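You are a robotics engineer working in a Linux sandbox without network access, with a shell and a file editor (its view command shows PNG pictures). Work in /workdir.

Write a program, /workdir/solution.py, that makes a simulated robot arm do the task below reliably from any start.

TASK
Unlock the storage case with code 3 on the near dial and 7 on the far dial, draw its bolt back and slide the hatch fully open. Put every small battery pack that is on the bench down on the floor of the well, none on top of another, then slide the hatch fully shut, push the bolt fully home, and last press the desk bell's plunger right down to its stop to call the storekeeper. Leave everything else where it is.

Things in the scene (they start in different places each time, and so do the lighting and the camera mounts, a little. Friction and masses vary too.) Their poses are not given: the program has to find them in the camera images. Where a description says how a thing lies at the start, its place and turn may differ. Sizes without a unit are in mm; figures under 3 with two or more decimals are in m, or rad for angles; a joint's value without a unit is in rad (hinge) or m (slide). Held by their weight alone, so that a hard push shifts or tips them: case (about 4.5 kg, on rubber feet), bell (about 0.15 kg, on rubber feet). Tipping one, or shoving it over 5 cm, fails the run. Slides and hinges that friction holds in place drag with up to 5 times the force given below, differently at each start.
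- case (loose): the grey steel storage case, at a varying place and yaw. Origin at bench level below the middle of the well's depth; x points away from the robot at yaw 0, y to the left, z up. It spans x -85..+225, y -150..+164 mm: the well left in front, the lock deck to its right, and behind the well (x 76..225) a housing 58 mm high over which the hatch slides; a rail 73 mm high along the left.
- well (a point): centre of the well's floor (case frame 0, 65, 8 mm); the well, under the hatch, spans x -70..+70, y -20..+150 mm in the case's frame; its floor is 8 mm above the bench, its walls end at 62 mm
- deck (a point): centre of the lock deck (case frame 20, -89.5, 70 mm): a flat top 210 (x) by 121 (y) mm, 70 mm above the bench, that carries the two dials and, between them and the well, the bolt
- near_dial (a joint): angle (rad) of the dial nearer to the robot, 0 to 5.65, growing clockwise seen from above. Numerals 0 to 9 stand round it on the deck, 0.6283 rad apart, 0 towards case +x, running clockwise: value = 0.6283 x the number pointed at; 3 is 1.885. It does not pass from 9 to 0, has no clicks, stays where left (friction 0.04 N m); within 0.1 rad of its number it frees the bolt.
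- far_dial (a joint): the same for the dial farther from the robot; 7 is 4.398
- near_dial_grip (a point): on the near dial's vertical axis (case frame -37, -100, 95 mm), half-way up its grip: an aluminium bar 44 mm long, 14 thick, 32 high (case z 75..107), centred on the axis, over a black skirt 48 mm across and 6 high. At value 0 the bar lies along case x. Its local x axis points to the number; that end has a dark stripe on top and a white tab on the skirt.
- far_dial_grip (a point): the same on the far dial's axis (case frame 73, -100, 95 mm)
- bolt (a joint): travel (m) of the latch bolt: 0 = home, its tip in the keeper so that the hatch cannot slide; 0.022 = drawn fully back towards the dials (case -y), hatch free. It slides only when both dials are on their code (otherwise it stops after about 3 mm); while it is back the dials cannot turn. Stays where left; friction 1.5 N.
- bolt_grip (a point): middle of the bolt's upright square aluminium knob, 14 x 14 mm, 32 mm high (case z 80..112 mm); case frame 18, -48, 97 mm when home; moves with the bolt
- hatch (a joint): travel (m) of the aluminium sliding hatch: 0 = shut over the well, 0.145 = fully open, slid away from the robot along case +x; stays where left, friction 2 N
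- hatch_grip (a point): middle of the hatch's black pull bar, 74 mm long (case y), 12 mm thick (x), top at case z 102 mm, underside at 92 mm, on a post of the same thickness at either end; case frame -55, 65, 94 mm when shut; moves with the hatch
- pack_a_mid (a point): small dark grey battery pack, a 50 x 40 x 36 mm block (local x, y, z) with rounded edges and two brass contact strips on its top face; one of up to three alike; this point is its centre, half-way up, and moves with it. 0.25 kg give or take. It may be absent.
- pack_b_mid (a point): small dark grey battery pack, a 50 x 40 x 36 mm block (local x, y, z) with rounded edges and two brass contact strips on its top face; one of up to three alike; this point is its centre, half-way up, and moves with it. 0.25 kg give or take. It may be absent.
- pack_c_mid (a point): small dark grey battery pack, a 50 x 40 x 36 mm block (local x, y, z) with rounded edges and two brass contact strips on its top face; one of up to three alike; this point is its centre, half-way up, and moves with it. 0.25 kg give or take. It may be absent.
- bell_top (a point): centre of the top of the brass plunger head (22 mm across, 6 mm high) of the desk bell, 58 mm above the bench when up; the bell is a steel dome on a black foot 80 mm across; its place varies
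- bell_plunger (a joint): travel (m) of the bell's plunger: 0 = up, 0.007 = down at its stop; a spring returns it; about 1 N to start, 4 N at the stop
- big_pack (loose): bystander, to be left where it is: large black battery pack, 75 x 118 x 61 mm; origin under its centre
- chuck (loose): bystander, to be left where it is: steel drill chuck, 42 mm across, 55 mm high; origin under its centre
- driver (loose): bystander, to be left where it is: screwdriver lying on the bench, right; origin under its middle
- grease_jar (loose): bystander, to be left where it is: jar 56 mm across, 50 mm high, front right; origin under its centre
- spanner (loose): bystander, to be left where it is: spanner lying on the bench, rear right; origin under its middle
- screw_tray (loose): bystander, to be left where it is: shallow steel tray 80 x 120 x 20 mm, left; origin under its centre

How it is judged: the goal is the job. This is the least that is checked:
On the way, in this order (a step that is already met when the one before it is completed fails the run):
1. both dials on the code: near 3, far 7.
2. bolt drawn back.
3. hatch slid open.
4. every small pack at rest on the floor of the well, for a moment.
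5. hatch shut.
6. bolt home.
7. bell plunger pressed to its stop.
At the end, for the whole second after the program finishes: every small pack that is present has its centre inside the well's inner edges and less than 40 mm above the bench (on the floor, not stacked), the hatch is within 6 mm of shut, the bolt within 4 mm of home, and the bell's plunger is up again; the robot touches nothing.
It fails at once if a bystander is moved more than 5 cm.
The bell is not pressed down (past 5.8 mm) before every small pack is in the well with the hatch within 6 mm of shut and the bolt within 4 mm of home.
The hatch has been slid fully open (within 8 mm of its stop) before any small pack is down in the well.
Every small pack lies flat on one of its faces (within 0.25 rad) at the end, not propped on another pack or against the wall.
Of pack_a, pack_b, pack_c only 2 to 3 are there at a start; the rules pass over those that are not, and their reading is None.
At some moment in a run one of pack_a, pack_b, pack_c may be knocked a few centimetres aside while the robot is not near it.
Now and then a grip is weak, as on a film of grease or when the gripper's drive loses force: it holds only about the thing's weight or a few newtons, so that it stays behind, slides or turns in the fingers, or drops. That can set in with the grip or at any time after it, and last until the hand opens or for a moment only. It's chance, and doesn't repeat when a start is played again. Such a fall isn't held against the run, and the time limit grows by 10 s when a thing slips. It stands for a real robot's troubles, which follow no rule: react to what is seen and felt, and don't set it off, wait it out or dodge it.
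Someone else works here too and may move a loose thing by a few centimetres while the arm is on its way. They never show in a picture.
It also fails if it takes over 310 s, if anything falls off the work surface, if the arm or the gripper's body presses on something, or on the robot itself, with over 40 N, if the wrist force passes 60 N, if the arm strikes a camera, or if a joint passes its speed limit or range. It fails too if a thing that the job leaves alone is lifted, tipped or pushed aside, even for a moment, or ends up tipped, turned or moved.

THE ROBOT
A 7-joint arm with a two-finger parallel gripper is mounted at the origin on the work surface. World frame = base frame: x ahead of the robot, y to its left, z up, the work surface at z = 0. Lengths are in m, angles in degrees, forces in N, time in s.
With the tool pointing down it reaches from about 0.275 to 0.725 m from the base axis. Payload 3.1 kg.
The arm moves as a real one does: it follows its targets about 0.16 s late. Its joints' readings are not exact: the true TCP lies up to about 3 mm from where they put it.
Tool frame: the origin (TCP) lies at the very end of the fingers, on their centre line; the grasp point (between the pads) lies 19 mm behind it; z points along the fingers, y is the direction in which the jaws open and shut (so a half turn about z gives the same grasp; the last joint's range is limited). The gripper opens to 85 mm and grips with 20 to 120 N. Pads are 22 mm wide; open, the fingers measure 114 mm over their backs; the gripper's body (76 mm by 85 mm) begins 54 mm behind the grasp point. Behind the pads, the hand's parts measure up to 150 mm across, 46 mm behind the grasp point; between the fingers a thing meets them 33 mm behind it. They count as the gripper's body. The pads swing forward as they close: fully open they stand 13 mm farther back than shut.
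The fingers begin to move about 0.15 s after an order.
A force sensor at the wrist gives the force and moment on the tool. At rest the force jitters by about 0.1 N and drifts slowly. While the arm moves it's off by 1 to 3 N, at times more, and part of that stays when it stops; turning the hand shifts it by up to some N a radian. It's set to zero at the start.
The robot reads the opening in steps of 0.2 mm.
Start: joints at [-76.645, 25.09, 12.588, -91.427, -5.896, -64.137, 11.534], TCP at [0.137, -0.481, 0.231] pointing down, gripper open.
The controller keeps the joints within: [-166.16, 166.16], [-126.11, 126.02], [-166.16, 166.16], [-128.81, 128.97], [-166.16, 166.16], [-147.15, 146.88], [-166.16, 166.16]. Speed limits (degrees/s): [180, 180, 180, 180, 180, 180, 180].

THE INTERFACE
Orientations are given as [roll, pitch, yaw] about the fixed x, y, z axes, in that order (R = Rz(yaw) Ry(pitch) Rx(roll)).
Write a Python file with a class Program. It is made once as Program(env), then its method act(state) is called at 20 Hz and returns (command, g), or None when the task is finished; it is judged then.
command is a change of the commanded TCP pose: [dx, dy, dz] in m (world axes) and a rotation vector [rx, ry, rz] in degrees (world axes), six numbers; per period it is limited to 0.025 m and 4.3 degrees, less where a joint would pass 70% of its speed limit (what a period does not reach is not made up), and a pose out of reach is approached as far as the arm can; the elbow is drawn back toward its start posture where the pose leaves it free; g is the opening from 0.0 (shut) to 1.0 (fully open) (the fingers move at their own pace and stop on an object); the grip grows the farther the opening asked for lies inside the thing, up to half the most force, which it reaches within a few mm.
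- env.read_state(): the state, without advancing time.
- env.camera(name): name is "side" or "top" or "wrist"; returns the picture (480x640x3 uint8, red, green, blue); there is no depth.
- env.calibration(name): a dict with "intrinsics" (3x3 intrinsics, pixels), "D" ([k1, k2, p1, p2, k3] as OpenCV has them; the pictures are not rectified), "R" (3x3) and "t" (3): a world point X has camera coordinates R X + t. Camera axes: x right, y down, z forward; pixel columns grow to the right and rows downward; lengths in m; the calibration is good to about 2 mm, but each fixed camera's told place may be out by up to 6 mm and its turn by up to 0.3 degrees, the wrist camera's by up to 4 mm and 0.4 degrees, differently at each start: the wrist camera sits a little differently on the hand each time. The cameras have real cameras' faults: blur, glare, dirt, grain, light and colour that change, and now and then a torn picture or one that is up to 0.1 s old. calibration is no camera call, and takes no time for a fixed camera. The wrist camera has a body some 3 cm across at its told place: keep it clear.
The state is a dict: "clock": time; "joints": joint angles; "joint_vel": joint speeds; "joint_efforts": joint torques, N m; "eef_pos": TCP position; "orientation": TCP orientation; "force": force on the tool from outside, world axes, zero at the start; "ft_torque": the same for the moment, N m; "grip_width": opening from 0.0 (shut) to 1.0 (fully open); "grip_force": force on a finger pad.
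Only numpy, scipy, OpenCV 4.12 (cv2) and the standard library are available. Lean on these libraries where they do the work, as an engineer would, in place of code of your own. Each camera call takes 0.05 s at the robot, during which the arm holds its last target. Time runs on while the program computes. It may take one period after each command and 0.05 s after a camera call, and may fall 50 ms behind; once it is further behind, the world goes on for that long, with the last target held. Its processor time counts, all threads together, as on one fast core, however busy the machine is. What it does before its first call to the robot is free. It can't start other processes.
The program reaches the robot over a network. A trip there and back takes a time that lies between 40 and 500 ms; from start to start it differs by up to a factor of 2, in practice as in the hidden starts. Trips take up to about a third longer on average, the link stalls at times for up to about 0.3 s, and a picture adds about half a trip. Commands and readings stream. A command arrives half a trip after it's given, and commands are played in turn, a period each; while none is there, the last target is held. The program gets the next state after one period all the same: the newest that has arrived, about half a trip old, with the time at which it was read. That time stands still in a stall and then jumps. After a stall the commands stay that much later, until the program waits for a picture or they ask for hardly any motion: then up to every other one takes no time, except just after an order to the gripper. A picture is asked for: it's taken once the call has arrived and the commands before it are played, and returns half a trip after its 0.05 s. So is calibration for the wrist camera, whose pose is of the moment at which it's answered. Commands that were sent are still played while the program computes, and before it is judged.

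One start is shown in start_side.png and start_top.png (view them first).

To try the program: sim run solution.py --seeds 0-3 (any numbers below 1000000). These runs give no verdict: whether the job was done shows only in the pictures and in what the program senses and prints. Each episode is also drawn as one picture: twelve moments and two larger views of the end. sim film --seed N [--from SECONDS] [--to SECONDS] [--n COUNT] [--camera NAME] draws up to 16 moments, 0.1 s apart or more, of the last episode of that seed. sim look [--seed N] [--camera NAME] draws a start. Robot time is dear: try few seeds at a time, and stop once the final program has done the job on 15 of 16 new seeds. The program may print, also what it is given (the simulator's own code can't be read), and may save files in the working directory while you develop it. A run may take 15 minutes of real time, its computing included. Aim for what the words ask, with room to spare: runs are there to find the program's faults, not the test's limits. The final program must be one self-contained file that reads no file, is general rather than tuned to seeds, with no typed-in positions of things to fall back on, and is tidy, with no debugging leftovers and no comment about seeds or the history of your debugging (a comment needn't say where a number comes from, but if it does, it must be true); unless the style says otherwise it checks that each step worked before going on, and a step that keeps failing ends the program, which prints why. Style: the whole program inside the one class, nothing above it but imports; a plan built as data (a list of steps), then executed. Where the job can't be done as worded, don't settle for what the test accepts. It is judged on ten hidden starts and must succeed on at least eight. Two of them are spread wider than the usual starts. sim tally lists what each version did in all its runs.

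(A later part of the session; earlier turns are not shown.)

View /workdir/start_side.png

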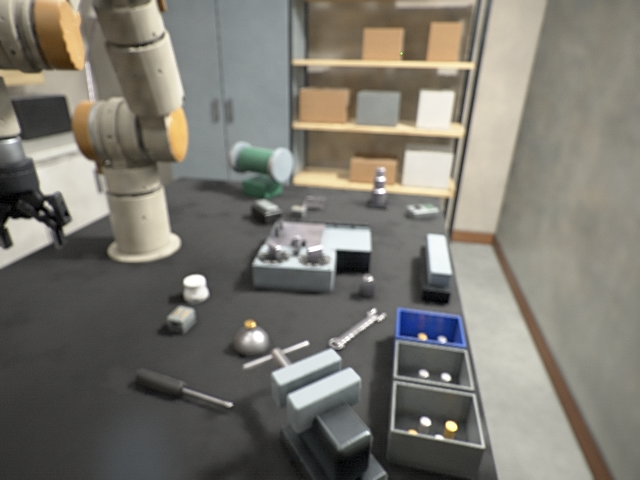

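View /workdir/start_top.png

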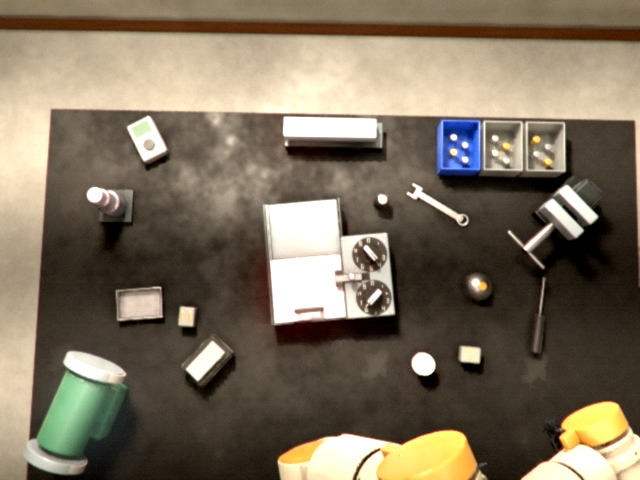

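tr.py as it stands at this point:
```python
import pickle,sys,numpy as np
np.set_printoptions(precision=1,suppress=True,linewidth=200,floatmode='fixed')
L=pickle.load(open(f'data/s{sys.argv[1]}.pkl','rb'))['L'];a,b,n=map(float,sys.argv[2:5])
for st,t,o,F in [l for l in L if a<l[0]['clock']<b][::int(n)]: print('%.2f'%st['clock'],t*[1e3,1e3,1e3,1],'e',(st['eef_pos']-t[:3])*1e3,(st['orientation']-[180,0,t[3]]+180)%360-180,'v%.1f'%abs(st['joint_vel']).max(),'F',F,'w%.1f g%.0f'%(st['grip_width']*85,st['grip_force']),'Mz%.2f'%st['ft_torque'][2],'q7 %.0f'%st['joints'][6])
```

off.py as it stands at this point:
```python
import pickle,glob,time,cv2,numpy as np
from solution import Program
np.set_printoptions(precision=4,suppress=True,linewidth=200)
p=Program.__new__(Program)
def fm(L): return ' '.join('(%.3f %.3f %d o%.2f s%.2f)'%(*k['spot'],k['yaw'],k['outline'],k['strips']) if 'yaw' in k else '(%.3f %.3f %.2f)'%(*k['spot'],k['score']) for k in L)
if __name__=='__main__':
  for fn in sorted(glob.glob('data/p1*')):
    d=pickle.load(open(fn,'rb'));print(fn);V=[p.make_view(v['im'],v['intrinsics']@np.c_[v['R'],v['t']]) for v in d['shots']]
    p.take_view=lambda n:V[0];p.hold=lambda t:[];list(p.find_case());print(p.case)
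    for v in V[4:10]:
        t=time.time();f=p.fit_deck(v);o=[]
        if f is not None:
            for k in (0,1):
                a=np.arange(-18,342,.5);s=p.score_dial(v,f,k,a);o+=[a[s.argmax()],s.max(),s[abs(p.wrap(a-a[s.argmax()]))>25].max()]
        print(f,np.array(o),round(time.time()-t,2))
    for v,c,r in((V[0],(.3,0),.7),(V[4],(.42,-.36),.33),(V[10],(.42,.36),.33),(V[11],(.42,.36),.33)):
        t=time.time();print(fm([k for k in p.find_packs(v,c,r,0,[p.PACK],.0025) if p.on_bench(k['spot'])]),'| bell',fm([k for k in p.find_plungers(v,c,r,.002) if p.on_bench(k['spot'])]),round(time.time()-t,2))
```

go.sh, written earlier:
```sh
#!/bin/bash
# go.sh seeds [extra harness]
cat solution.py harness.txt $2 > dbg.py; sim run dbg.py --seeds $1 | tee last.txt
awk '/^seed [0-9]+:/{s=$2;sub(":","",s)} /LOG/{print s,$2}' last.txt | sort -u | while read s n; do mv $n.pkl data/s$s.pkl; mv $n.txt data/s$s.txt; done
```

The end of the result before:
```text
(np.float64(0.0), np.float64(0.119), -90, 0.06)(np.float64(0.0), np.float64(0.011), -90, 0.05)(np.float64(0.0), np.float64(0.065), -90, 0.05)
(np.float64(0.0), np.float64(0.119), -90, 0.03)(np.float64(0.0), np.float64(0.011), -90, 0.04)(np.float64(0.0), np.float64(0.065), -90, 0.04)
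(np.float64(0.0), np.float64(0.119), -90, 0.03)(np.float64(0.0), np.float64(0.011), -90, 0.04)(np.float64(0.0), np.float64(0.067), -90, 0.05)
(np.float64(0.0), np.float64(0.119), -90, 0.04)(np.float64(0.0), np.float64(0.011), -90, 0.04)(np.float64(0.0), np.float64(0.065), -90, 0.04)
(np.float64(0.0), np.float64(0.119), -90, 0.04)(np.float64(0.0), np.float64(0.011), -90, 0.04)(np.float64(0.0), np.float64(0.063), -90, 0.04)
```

```bash
cd /workdir; ./go.sh 0; cut -c1-210 data/s0.txt
```

```text
seed 0: ran (210.57 s, 2.6 s of it while the program computed)
  peaks (forces smoothed over 0.04 s; joint_speed as a share of its limit): {'wrist_N': 27.95, 'joint_speed': 0.48}; upsets: ['pack_a knocked at 41.3 s']
  printed:
    Done: every step passed its check.
    LOG data/r_750093
seed 0 drawn, picture: /workdir/pics/film_6_0.png
1 run
   0.4 v0  find_case[] -> None F0.3 w84.9 
   4.9 v2     find_plungers -> []
   6.8 v3     find_plungers -> []
   9.6 v4     find_plungers -> []
  11.8 v5     find_plungers -> [{spo=[0.5157 0.2943] sco=0.7156}]
  11.8 v5     merge -> [[ 0.5694 -0.4105] [ 0.342 -0.289] [0.5129 0.4785]]
  11.8 v5     merge -> [[0.5157 0.2943]]
  11.8 v5  survey[[-55 -25 25 55] [[0.05 0.04 0.036]]] -> None F12.5 w84.9 
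  15.6 v6     fit_deck -> [ 0.4782 -0.0915 -8.2155  0.    ]
  15.6 v6  look_at_deck[82] -> 4.276e-05 F14.6 w84.9 
  18.1 v7     fit_deck -> [ 0.4753 -0.0906 -8.2891  0.0005]
  18.1 v7  look_at_deck[-8.215] -> 0.000527 F13.5 w84.9 
  20.7 v8     fit_deck -> [ 0.4767 -0.0877 -8.2292  0.0006]
  20.7 v8  look_at_deck[-98.29] -> 0.0006056 F8.4 w84.9 
  20.7 v8  calibrate_wrist[] -> None F14.6 w84.9 [[ 0.0826  0.006  -0.1414] [-5.7789  2.987 ]]
  20.7 v8  read_dial[0] -> 238.5 F0.0 w84.9 
  24.6 v8  probe[[ 0.  0. -1.] 0.04 0.03 ] -> False F0.8 w38.0 [  0.4258  -0.1814   0.0849 -66.731 ]
  25.7 v8  grasp[[ 0.4258 -0.1814] 0.085 -66.73 0.014 0.012] -> None F9.2 w13.0 
  31.1 v8  turn_dial[0 238.5 108] -> None F27.7 w36.1 
  34.3 v9     fit_deck -> [ 0.4773 -0.0894 -8.3074  0.    ]
  34.3 v9  look_at_deck[3.771] -> 4.316e-05 F1.0 w36.1 
  34.3 v9  read_dial[0] -> 107 F1.0 w36.1 
  34.3 v9  set_dial[0 3] -> None F27.7 w36.1 
  34.3 v9  read_dial[1] -> 150 F0.0 w36.1 
  38.4 v9  probe[[ 0.  0. -1.] 0.04 0.03 ] -> False F0.5 w38.0 [ 0.5352 -0.199   0.0851 21.6907]
  39.4 v9  grasp[[ 0.5351 -0.1989] 0.085 21.69 0.014 0.012] -> None F7.0 w13.0 
  43.7 v9  turn_dial[1 150 252] -> None F27.6 w36.1 
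  46.3 v10    fit_deck -> [ 0.4774 -0.0894 -8.2939 -0.0001]
  46.3 v10 look_at_deck[-20.31] -> -0.0001459 F1.6 w36.1 
  46.3 v10 read_dial[1] -> 251.5 F1.6 w36.1 
  46.3 v10 set_dial[1 7] -> None F27.6 w36.1 
  48.1 v11    fit_deck -> [ 0.4772 -0.0893 -8.3041 -0.0002]
  48.1 v11 look_at_deck[-8.294] -> -0.0002228 F1.2 w36.1 
  51.8 v11 probe[[ 0.  0. -1.] 0.04 0.03 ] -> False F0.6 w36.1 [ 0.488  -0.1394  0.0941 -8.313 ]
  52.9 v11 grasp[[ 0.4881 -0.1394] 0.094 -8.304 0.014 0.011] -> None F5.3 w12.3 
  55.7 v11 probe[[-0.1444 -0.9895  0.    ] 0.02 0.01 ] -> False F12.9 w12.3 [ 0.4855 -0.1537  0.0939 -7.9036]
  58.4 v11 probe[[-0.1444 -0.9895  0.    ] 0.018 0.004 ] -> True F11.1 w12.3 [ 0.4843 -0.1614  0.0939 -7.8624]
  59.8 v11 slide[bolt 0.022] -> None F16.1 w34.0 {bol=0.02228 hat=0}
  62.5 v12    fit_deck -> [ 0.4773 -0.0896 -8.2495  0.0001]
  62.5 v12 look_at_deck[-98.3] -> 6.22e-05 F1.2 w34.0 
  66.5 v12 probe[[ 0.  0. -1.] 0.04 0.03 ] -> False F0.8 w34.0 [  0.432   -0.0174   0.0841 -98.2515]
  67.7 v12 grasp[[ 0.4322 -0.0174] 0.084 -98.25 0.012 0.011] -> None F10.1 w10.4 
  70.4 v12 probe[[ 0.9897 -0.1435  0.    ] 0.02 0.01 ] -> False F19.9 w10.4 [  0.4504  -0.0202   0.0834 -98.281 ]
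  73.6 v12 probe[[ 0.9897 -0.1435  0.    ] 0.123 0.05 ] -> False F7.3 w10.4 [  0.5722  -0.0382   0.0831 -98.2771]
  75.8 v12 probe[[ 0.9897 -0.1435  0.    ] 0.018 0.004 ] -> True F11.8 w10.4 [  0.5765  -0.0389   0.083  -98.2828]
  77.4 v12 slide[hatch 0.145] -> None F19.9 w32.1 {bol=0.02228 hat=0.1459}
  79.8 v13    nearest_pack -> {spo=[ 0.5707 -0.4122] yaw=167 siz=[0.05 0.04 0.036] flo=0.004 sco=1.747 out=0.9701 str=0.7885}
  83.3 v15    triangulate_height -> 0.032
  83.3 v15 inspect_lead[[ 0.5694 -0.4105]] -> {spo=[ 0.5708 -0.412 ] yaw=167 siz=[0.05 0.04 0.036] flo=0 sco=1.747 out=0.9701 str=0.7885} F2.3 w84.9 
  83.3 v15    choose_grip -> [-0.0085 -13 0.04 0.05 0.023 0.004]
  88.8 v15 probe[[ 0.  0. -1.] 0.04 0.03 ] -> False F0.7 w47.9 [  0.5709  -0.4121   0.0132 -13.0032]
  89.8 v15 grasp[[ 0.5708 -0.412 ] 0.013 -13 0.04 0.004] -> None F9.9 w38.7 
  95.3 v16    fit_deck -> [ 0.4774 -0.089  -8.1883  0.002 ]
  95.3 v16    choose_slot -> [0 0.119 -90]
  99.5 v17    sag_in_hand -> 0.00252
 102.9 v17 probe[[ 0.  0. -1.] 0.01352 0.004 ] -> True F0.7 w38.7 [  0.4944   0.0282   0.022  -98.2555]
 106.3 v18 store_pack[{spo=[ 0.5708 -0.412 ] yaw=167 siz=[0.05 0.04 0.036] flo=0 sco=1.747 out=0.9701 str=0.7885}] -> None F17.6 w50.0 
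 108.7 v19    nearest_pack -> {spo=[ 0.2667 -0.2779] yaw=119 siz=[0.05 0.04 0.036] flo=0.004 sco=1.46 out=0.8178 str=0.7213}
 110.1 v20    nearest_pack -> {spo=[ 0.2647 -0.2772] yaw=120 siz=[0.05 0.04 0.036] flo=0.004 sco=1.85 out=0.9599 str=0.845}
 113.2 v22    triangulate_height -> 0.029
 113.2 v22 inspect_lead[[ 0.342 -0.289]] -> {spo=[ 0.2648 -0.277 ] yaw=120 siz=[0.05 0.04 0.036] flo=0 sco=1.85 out=0.9599 str=0.845} F4.1 w84.9 
 113.2 v22    choose_grip -> [0.019 -150 0.05 0.04 0.023 0.007]
 118.0 v22 probe[[ 0.  0. -1.] 0.04 0.03 ] -> False F0.7 w63.9 [   0.2647   -0.2769    0.0134 -150.0001]
 119.3 v22 grasp[[ 0.2648 -0.277 ] 0.013 -150 0.05 0.007] -> None F19.5 w49.5 
 122.7 v23    fit_deck -> [ 0.4763 -0.0889 -8.2631  0.001 ]
 122.7 v23    choose_slot -> [0 0.011 -90]
 126.0 v24    sag_in_hand -> 0.00378
 129.2 v24 probe[[ 0.  0. -1.] 0.01478 0.004 ] -> True F0.6 w48.4 [  0.4789  -0.0787   0.0239 -98.2574]
 132.3 v25 store_pack[{spo=[ 0.2648 -0.277 ] yaw=120 siz=[0.05 0.04 0.036] flo=0 sco=1.85 out=0.9599 str=0.845}] -> None F20.6 w59.9 
 135.5 v26    nearest_pack -> {spo=[0.5149 0.479 ] yaw=116 siz=[0.05 0.04 0.036] flo=0.004 sco=0.9665 out=0.9665 str=0.3752}
 138.4 v28    triangulate_height -> 0.038
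 138.4 v28 inspect_lead[[0.5129 0.4785]] -> {spo=[0.515  0.4793] yaw=116 siz=[0.05 0.04 0.036] flo=0 sco=0.9665 out=0.9665 str=0.3752} F4.5 w84.9 
 138.4 v28    choose_grip -> [0.0265 26 0.05 0.04 0.023 0.007]
 143.8 v28 probe[[ 0.  0. -1.] 0.04 0.03 ] -> False F0.7 w63.9 [ 0.5149  0.4793  0.0131 25.9981]
 144.9 v28 grasp[[0.515  0.4793] 0.013 26 0.05 0.007] -> None F14.0 w48.6 
 150.6 v29    fit_deck -> [ 0.477  -0.0891 -8.2247  0.0016]
 150.6 v29    choose_slot -> [0 0.063 -90]
 154.4 v30    sag_in_hand -> 0.00252
 157.8 v30 probe[[ 0.  0. -1.] 0.01352 0.004 ] -> True F0.7 w48.6 [  0.4864  -0.0272   0.022  -98.2525]
 161.2 v31 store_pack[{spo=[0.515  0.4793] yaw=116 siz=[0.05 0.04 0.036] flo=0 sco=0.9665 out=0.9665 str=0.3752}] -> None F18.5 w59.9 
 161.2 v31 store_packs[] -> None F20.6 w59.9 
 163.1 v32    fit_deck -> [ 0.4774 -0.0897 -8.3077 -0.0004]
 163.1 v32 look_at_deck[-98.25] -> -0.0004488 F3.3 w59.9 
 167.1 v32 probe[[ 0.  0. -1.] 0.04 0.03 ] -> False F0.7 w34.0 [  0.5768  -0.0391   0.0841 -98.3695]
 168.2 v32 grasp[[ 0.5768 -0.0385] 0.084 -98.31 0.012 0.011] -> None F5.7 w10.4 
 171.0 v32 probe[[-0.9895  0.1445  0.    ] 0.02 0.01 ] -> False F29.1 w10.4 [  0.5596  -0.0365   0.084  -98.1692]
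 174.2 v32 probe[[-0.9895  0.1445  0.    ] 0.1239 0.05 ] -> False F9.7 w10.4 [  0.4364  -0.0182   0.0844 -98.0804]
 176.2 v32 probe[[-0.9895  0.1445  0.    ] 0.018 0.004 ] -> True F13.0 w10.4 [  0.4329  -0.0177   0.0844 -98.0533]
 177.6 v32 slide[hatch 0] -> None F29.1 w32.1 {bol=0.02228 hat=0.0005571}
 180.2 v33    fit_deck -> [ 0.4774 -0.0892 -8.3163 -0.0002]
 180.2 v33 look_at_deck[-8.308] -> -0.0001536 F1.8 w32.1 
 183.9 v33 probe[[ 0.  0. -1.] 0.04 0.03 ] -> False F0.6 w36.1 [ 0.4842 -0.1612  0.0938 -8.3063]
 185.0 v33 grasp[[ 0.485  -0.1614] 0.094 -8.316 0.014 0.011] -> None F6.8 w12.3 
 187.7 v33 probe[[0.1446 0.9895 0.    ] 0.02 0.01 ] -> False F7.4 w12.3 [ 0.4878 -0.1432  0.0943 -8.2598]
 189.5 v33 probe[[0.1446 0.9895 0.    ] 0.018 0.004 ] -> True F12.0 w12.3 [ 0.4884 -0.1391  0.0943 -8.2931]
 190.9 v33 slide[bolt 0] -> None F16.7 w34.0 {bol=-0.000231 hat=0.0005571}
 194.0 v34    find_plungers -> [{spo=[0.5177 0.2953] sco=0.7329}]
 196.0 v35    find_plungers -> []
 197.3 v36    find_plungers -> []
 199.1 v37    find_plungers -> [{spo=[0.5177 0.2953] sco=0.7455}]
 199.1 v37 locate_bell[] -> [0.5177 0.2953] F2.7 w84.9 
 207.6 v37 probe[[ 0.  0. -1.] 0.018 0.003 ] -> True F6.3 w0.0 [ 0.5178  0.2954  0.0506 29.6917]
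 209.1 v37 ring_bell[] -> None F13.8 w0.0
```

View /workdir/pics/film_6_0.png

```bash
cd /workdir; python3 tr.py 0 25 31 5;echo; python3 tr.py 0 118.3 120.3 2; echo; python3 tr.py 0 204.5 208.4 3
cat > cl.py <<'E'
from off import *
import sys,re
T=[]
for a in sys.argv[1:]:
    V=pickle.load(open(f'data/s{a}.pkl','rb'))['V']
    for l in open(f'data/s{a}.txt'):
        m=re.match(r'.*v(\d+) +inspect_lead.*spo=\[(.*?)\] yaw=(\S+) siz=\[(.*?)\]',l)
        if not m: continue
        k=int(m[1]);pk=dict(spot=np.array(m[2].split(),float),yaw=float(m[3]),size=tuple(map(float,m[4].split())));p.case=V[k]['case']
        vs=[p.make_view(v['im'],v['P']) for v in V[k-2:k+1]];C=p.find_clutter(vs,pk)
        im=cv2.resize(V[k-2]['im'][...,::-1],None,fx=2,fy=2)
        for c in C:
            u=p.project(vs[0],c[:2],c[2])*2;cv2.circle(im,(int(u[0]),int(u[1])),1,[int(x) for x in cv2.applyColorMap(np.uint8([[c[2]*2000]]),2)[0,0]],-1)
        im=im[60:660,320:920].copy();cv2.putText(im,f'{a}:{k}',(5,25),0,.8,(0,255,0),2);T.append(im)
while len(T)%3:T.append(0*T[0])
cv2.imwrite('m.png',np.vstack([np.hstack(T[i:i+3]) for i in range(0,len(T),3)]))
E
python3 cl.py 0
```

View /workdir/m.png

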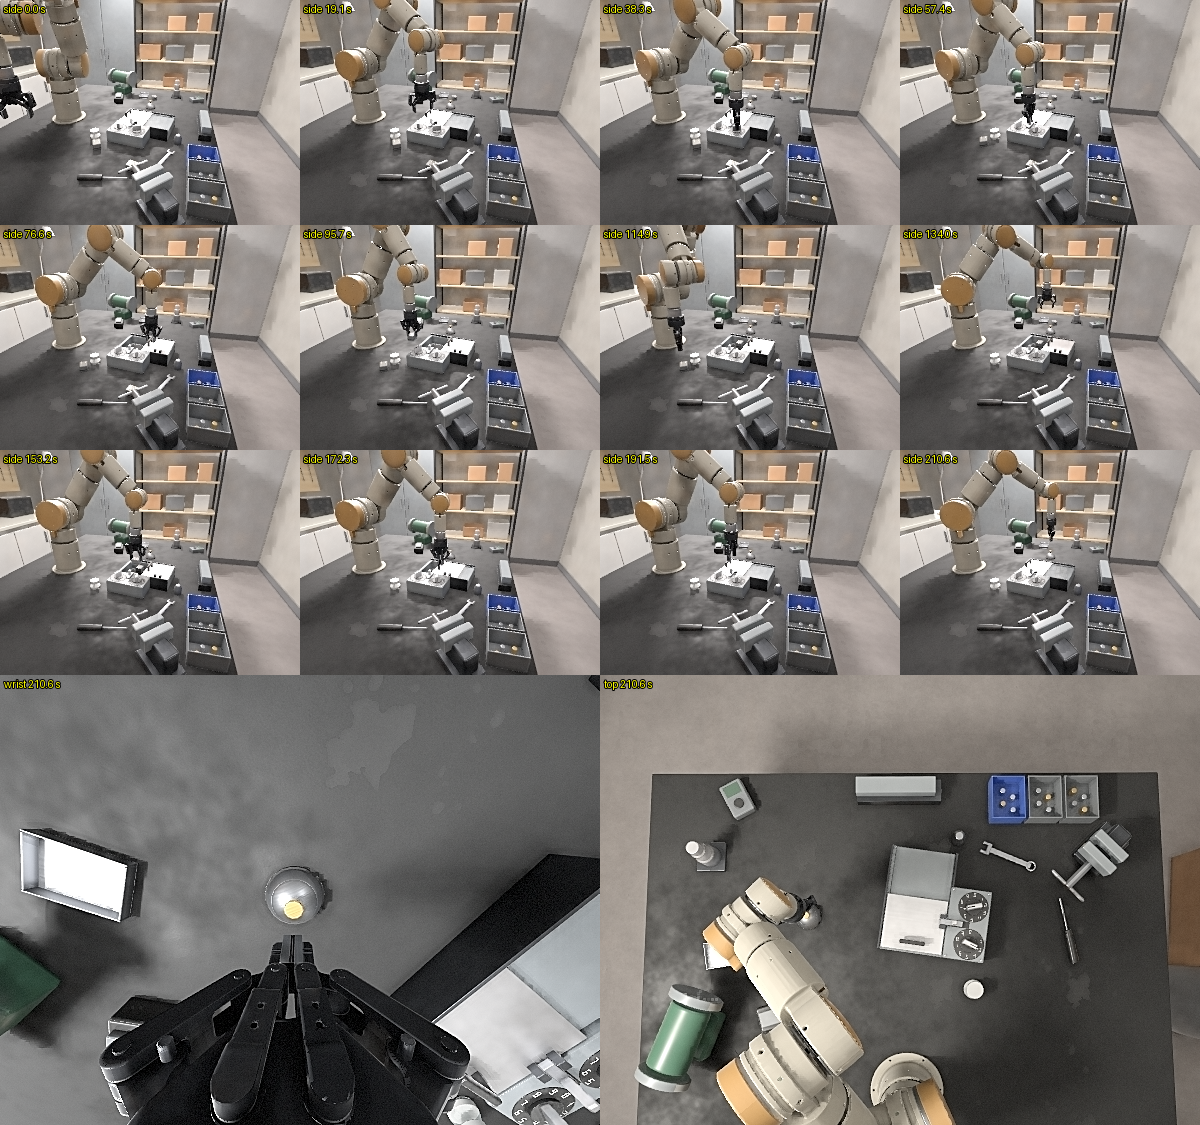

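```text
25.03 [ 425.8 -181.4   85.0  -66.7] e [-0.5  0.2 -0.8] [-0.1  0.1 -0.0] v0.5 F [ 0.2  0.1 -0.1] w37.5 g0 Mz-0.00 q7 54
25.28 [ 425.8 -181.4   85.0  -66.7] e [-0.7  0.2 -1.1] [-0.1  0.1 -0.0] v0.5 F [ 0.1 -0.3  0.1] w15.6 g0 Mz0.02 q7 54
25.54 [ 425.8 -181.4   85.0  -66.7] e [-0.2  0.4 -0.9] [-0.0  0.1  0.0] v0.5 F [ 2.5  0.4 -4.6] w13.0 g47 Mz0.05 q7 54
25.78 [ 425.9 -181.4   84.9  -65.4] e [-0.3  0.5 -0.6] [-0.0  0.1 -1.3] v0.4 F [  4.0  -0.1 -14.3] w13.0 g46 Mz0.08 q7 54
26.03 [ 426.0 -181.4   84.6  -55.5] e [-0.4  0.5 -0.3] [ -0.0   0.1 -11.0] v6.5 F [  4.5  -0.5 -20.5] w13.0 g45 Mz-0.14 q7 54
26.28 [ 426.1 -181.4   84.3  -44.2] e [-0.7  0.4  0.0] [ -0.0   0.1 -15.2] v33.3 F [  3.1   0.4 -19.8] w13.0 g46 Mz-0.16 q7 49
26.53 [ 426.2 -181.4   84.0  -33.0] e [-1.1  0.1  0.2] [ -0.1   0.1 -15.5] v36.8 F [  2.3   1.1 -16.7] w13.0 g46 Mz-0.16 q7 40
26.78 [ 426.2 -181.4   83.8  -21.7] e [-1.3 -0.2  0.4] [ -0.1   0.1 -15.5] v37.6 F [  0.6   0.7 -13.1] w13.0 g47 Mz-0.15 q7 30
26.92 [ 426.2 -181.3   83.6  -10.5] e [-1.5 -0.4  0.5] [ -0.1   0.1 -20.7] v38.0 F [  0.3   1.3 -12.0] w13.0 g47 Mz-0.15 q7 25
27.28 [ 426.2 -181.3   83.5    0.8] e [-1.6 -0.7  0.6] [ -0.1   0.1 -20.6] v13.4 F [-1.7  0.8 -8.6] w13.0 g47 Mz-0.14 q7 16
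27.53 [ 426.1 -181.3   83.4   12.0] e [-1.6 -1.0  0.6] [ -0.1   0.2 -23.2] v37.7 F [-2.9 -0.7 -5.0] w13.0 g48 Mz-0.14 q7 8
27.78 [ 426.0 -181.3   83.3   23.3] e [-1.5 -1.3  0.7] [ -0.1   0.2 -23.3] v39.5 F [-3.3 -1.0 -4.5] w13.0 g48 Mz-0.13 q7 -2
28.03 [ 425.9 -181.4   83.2   34.5] e [-1.4 -1.6  0.7] [ -0.1   0.2 -23.3] v40.1 F [-2.5 -2.4 -4.8] w13.0 g48 Mz-0.11 q7 -12
28.29 [ 425.9 -181.5   83.2   45.8] e [-1.2 -1.8  0.8] [ -0.1   0.2 -23.0] v40.6 F [-2.3 -3.5 -6.0] w13.0 g48 Mz-0.11 q7 -22
28.42 [ 425.8 -181.6   83.1   57.0] e [-1.1 -1.9  0.9] [ -0.1   0.2 -28.6] v40.8 F [-2.3 -4.2 -6.1] w13.0 g47 Mz-0.09 q7 -27
28.79 [ 425.8 -181.8   83.0   63.7] e [-0.7 -2.1  1.0] [ -0.1   0.2 -18.7] v29.4 F [-0.6 -5.3 -7.2] w13.0 g47 Mz-0.08 q7 -42
29.03 [ 425.8 -181.9   82.9   63.8] e [-0.5 -2.2  1.1] [-0.1  0.2 -9.7] v39.9 F [ 0.1 -5.5 -7.5] w13.0 g47 Mz-0.07 q7 -51
29.28 [ 425.8 -182.1   82.7   63.8] e [-0.3 -2.1  1.3] [-0.1  0.2 -1.4] v17.5 F [ 1.0 -6.5 -8.8] w13.0 g47 Mz-0.06 q7 -59
29.53 [ 425.8 -182.1   82.7   63.8] e [-0.4 -2.1  1.8] [-0.3  0.1 -0.1] v6.4 F [  6.1  -1.7 -26.7] w13.0 g45 Mz-0.07 q7 -61
29.78 [ 425.8 -182.1   82.7   63.8] e [-0.5 -2.0  1.8] [-0.2  0.1 -0.0] v6.1 F [  6.4  -2.7 -26.5] w13.0 g45 Mz-0.05 q7 -62
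30.03 [ 425.8 -182.1   82.7   63.8] e [ 0.2 -2.2  2.4] [-0.3  0.1 -0.0] v5.8 F [ 0.2 -0.5 -0.0] w35.9 g0 Mz0.12 q7 -63
30.15 [ 425.8 -182.1   82.7   63.8] e [ 0.1 -1.0  1.1] [-0.1  0.0  0.0] v5.4 F [ 0.1 -0.4 -0.0] w36.1 g0 Mz0.12 q7 -64
30.53 [ 425.8 -182.1   94.6   63.8] e [  0.2  -0.0 -11.8] [-0.0 -0.0  0.0] v4.6 F [ 0.4 -0.3  0.2] w36.1 g0 Mz0.12 q7 -65
30.78 [ 425.8 -182.1  123.2   63.8] e [  0.3   0.0 -40.4] [-0.0 -0.0  0.0] v4.1 F [ 0.4 -0.0  0.0] w36.1 g0 Mz0.11 q7 -66

118.35 [ 264.8 -277.0   13.0 -150.0] e [-0.0  0.0 -0.0] [-0.0 -0.0 -0.0] v0.3 F [-0.1 -0.1 -0.1] w63.9 g0 Mz0.04 q7 107
118.46 [ 264.8 -277.0   13.0 -150.0] e [-0.1  0.1 -0.1] [-0.0 -0.0 -0.0] v0.3 F [-0.2 -0.3 -0.2] w63.5 g0 Mz0.05 q7 107
118.55 [ 264.8 -277.0   13.0 -150.0] e [-0.1  0.1 -0.1] [-0.0 -0.0 -0.0] v0.2 F [ 0.0  0.1 -0.1] w56.6 g0 Mz0.04 q7 107
118.65 [ 264.8 -277.0   13.0 -150.0] e [-0.1  0.1 -0.1] [-0.0 -0.0 -0.0] v0.2 F [-0.2 -0.1  0.0] w53.5 g0 Mz0.05 q7 107
118.75 [ 264.8 -277.0   13.0 -150.0] e [-0.1  0.1 -0.2] [-0.0 -0.0 -0.0] v0.2 F [-0.1 -0.1 -0.2] w50.5 g0 Mz0.05 q7 107
118.85 [ 264.8 -277.0   13.0 -150.0] e [ 0.3 -0.3  0.2] [0.1 0.0 0.0] v2.5 F [ 2.8  1.4 19.2] w48.6 g65 Mz0.03 q7 107
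118.95 [ 264.8 -277.0   13.0 -150.0] e [ 0.3 -0.3  0.2] [ 0.0 -0.0  0.0] v0.4 F [ 1.2  2.1 17.4] w48.6 g65 Mz0.04 q7 107
119.05 [ 264.8 -277.0   13.0 -150.0] e [ 0.3 -0.4 -0.1] [ 0.0 -0.0  0.0] v0.5 F [ 0.3 -1.1  7.0] w48.6 g64 Mz0.03 q7 107
119.15 [ 264.8 -277.0   13.0 -150.0] e [ 0.2  0.0 -0.3] [-0.0 -0.0  0.0] v0.7 F [ 0.3 -1.8 -0.4] w49.5 g11 Mz0.02 q7 107
119.25 [ 264.8 -277.0   13.0 -150.0] e [ 0.1  0.0 -0.3] [-0.0 -0.0  0.0] v0.3 F [ 0.7 -1.4  0.5] w49.5 g10 Mz0.04 q7 107
119.35 [ 264.8 -277.0   14.0 -150.0] e [ 0.0 -0.0 -1.3] [-0.0 -0.0  0.0] v0.2 F [ 1.4 -1.3  0.5] w49.5 g10 Mz0.04 q7 107
119.45 [ 264.8 -277.0   19.0 -150.0] e [-0.0 -0.1 -6.3] [-0.0 -0.0 -0.0] v0.2 F [ 1.1 -1.5  0.7] w49.5 g10 Mz0.04 q7 107
119.55 [ 264.8 -277.0   28.0 -150.0] e [ -0.1  -0.1 -15.4] [-0.0 -0.0 -0.0] v0.3 F [ 1.2 -1.6  0.7] w49.5 g10 Mz0.05 q7 107
119.65 [ 264.8 -277.0   38.0 -150.0] e [ -0.1  -0.1 -25.3] [-0.0 -0.0 -0.0] v0.6 F [ 1.2 -1.7 -0.2] w49.5 g10 Mz0.04 q7 107
119.76 [ 264.8 -277.0   48.0 -150.0] e [ -0.3   0.2 -32.6] [-0.1 -0.0 -0.0] v10.6 F [ 1.1 -2.0 -1.2] w49.5 g9 Mz0.02 q7 107
119.85 [ 264.8 -277.0   58.0 -150.0] e [ -1.3   2.0 -35.8] [-0.3  0.0 -0.0] v13.9 F [-0.1  0.6 -4.4] w48.4 g70 Mz0.04 q7 107
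119.95 [ 264.8 -277.0   68.0 -150.0] e [ -2.3   1.4 -35.6] [-0.3  0.0 -0.2] v15.7 F [ 0.2 -0.4 -3.1] w48.4 g70 Mz0.04 q7 107
120.06 [ 264.8 -277.0   78.0 -150.0] e [ -3.0   0.9 -34.2] [-0.2 -0.0 -0.2] v15.5 F [-0.2  0.3 -3.7] w48.4 g70 Mz0.04 q7 108
120.16 [ 264.8 -277.0   88.0 -150.0] e [ -1.3   0.2 -33.8] [-0.1  0.0 -0.1] v16.3 F [ 0.0 -0.2 -3.4] w48.4 g70 Mz0.04 q7 108
120.26 [ 264.8 -277.0   97.0 -150.0] e [ -0.7   0.2 -32.7] [-0.0  0.0 -0.1] v16.5 F [-0.1 -0.0 -3.8] w48.4 g70 Mz0.03 q7 108

204.53 [517.7 295.3  58.4  29.7] e [-0.2 -0.0  0.9] [ 0.0  0.0 -0.0] v0.3 F [-0.2  0.1  0.3] w0.0 g0 Mz0.07 q7 16
204.68 [517.7 295.3  57.9  29.7] e [-0.2  0.0  0.9] [ 0.0  0.0 -0.0] v0.4 F [-0.3  0.2 -0.1] w0.0 g0 Mz0.09 q7 16
204.83 [517.7 295.3  57.5  29.7] e [ 0.1 -0.0  1.0] [-0.0 -0.0  0.0] v0.3 F [-0.0  0.1  0.1] w0.0 g0 Mz0.10 q7 16
204.97 [517.7 295.3  57.0  29.7] e [0.1 0.0 1.1] [-0.0 -0.0  0.0] v0.3 F [-0.2  0.0  0.0] w0.0 g0 Mz0.09 q7 16
205.12 [517.7 295.3  56.6  29.7] e [0.1 0.1 1.1] [ 0.0 -0.0 -0.0] v0.2 F [-0.6 -0.2  1.1] w0.0 g0 Mz0.09 q7 16
205.28 [517.7 295.3  56.2  29.7] e [0.1 0.1 1.1] [ 0.0 -0.0 -0.0] v0.5 F [0.1 0.1 1.0] w0.0 g1 Mz0.10 q7 16
205.43 [517.7 295.3  55.7  29.7] e [0.1 0.1 1.1] [ 0.0 -0.0 -0.0] v0.3 F [0.1 0.1 1.5] w0.0 g1 Mz0.08 q7 16
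205.58 [517.7 295.3  55.3  29.7] e [0.1 0.1 1.1] [-0.0 -0.0  0.0] v0.3 F [-0.2  0.3  1.4] w0.0 g1 Mz0.10 q7 16
205.72 [517.7 295.3  54.8  29.7] e [0.1 0.1 1.1] [ 0.0 -0.0 -0.0] v0.6 F [-0.1  0.1  1.6] w0.0 g1 Mz0.10 q7 16
205.88 [517.7 295.3  54.4  29.7] e [0.1 0.1 1.0] [ 0.0 -0.0 -0.0] v0.3 F [0.5 0.3 1.8] w0.0 g1 Mz0.10 q7 16
206.03 [517.7 295.3  53.9  29.7] e [0.1 0.1 1.0] [ 0.0 -0.0 -0.0] v0.3 F [0.7 0.3 2.3] w0.0 g1 Mz0.08 q7 16
206.18 [517.7 295.3  53.5  29.7] e [0.1 0.0 1.1] [-0.0 -0.0  0.0] v0.3 F [0.1 0.2 2.2] w0.0 g1 Mz0.08 q7 16
206.32 [517.7 295.3  53.0  29.7] e [0.1 0.0 1.1] [-0.0 -0.0 -0.0] v0.6 F [0.6 0.5 2.8] w0.0 g1 Mz0.08 q7 16
206.48 [517.7 295.3  52.6  29.7] e [0.1 0.0 1.0] [ 0.0 -0.0 -0.0] v0.3 F [1.0 0.6 2.8] w0.0 g1 Mz0.10 q7 16
206.62 [517.7 295.3  52.1  29.7] e [0.1 0.0 1.1] [ 0.0 -0.0 -0.0] v0.3 F [0.9 0.6 2.8] w0.0 g1 Mz0.09 q7 16
206.78 [517.7 295.3  51.7  29.7] e [0.1 0.0 1.1] [ 0.0 -0.0 -0.0] v0.3 F [0.7 0.5 3.1] w0.0 g2 Mz0.07 q7 16
206.93 [517.7 295.3  51.2  29.7] e [0.1 0.0 1.0] [-0.0 -0.0  0.0] v0.6 F [0.7 0.4 3.3] w0.0 g2 Mz0.09 q7 16
207.07 [517.7 295.3  50.8  29.7] e [0.1 0.0 1.1] [-0.0 -0.0  0.0] v0.3 F [0.9 0.6 3.7] w0.0 g2 Mz0.09 q7 16
207.22 [517.7 295.3  50.4  29.7] e [0.1 0.0 1.1] [ 0.0 -0.0  0.0] v0.3 F [1.1 0.7 3.7] w0.0 g2 Mz0.08 q7 16
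207.38 [517.7 295.3  49.9  29.7] e [0.1 0.0 1.1] [ 0.0 -0.0 -0.0] v0.3 F [0.8 0.5 4.1] w0.0 g2 Mz0.09 q7 16
207.53 [517.7 295.3  49.5  29.7] e [0.1 0.0 1.2] [ 0.0 -0.0 -0.0] v0.1 F [0.0 0.3 6.3] w0.0 g3 Mz0.11 q7 16
207.68 [517.7 295.3  52.7  29.7] e [ 0.1  0.0 -2.2] [-0.0 -0.0 -0.0] v0.1 F [-0.9 -0.0 10.6] w0.0 g5 Mz0.10 q7 16
207.82 [517.7 295.3  66.6  29.7] e [  0.2   0.0 -16.1] [-0.0 -0.0  0.0] v0.1 F [-2.2 -0.0 13.5] w0.0 g7 Mz0.08 q7 16
207.98 [517.7 295.3  83.7  29.7] e [  0.2   0.0 -33.2] [-0.0 -0.0  0.0] v0.4 F [-2.0  0.3 13.1] w0.0 g7 Mz0.10 q7 16
208.12 [517.7 295.3 100.8  29.7] e [ -1.9  -2.7 -43.9] [-0.3  0.4  0.1] v15.1 F [1.5 1.4 1.5] w0.0 g1 Mz0.10 q7 16
208.28 [517.7 295.3 117.9  29.7] e [ -3.2   0.5 -40.7] [-0.1  0.3  0.3] v13.1 F [-0.2  0.9 -0.1] w0.0 g0 Mz0.10 q7 15
```

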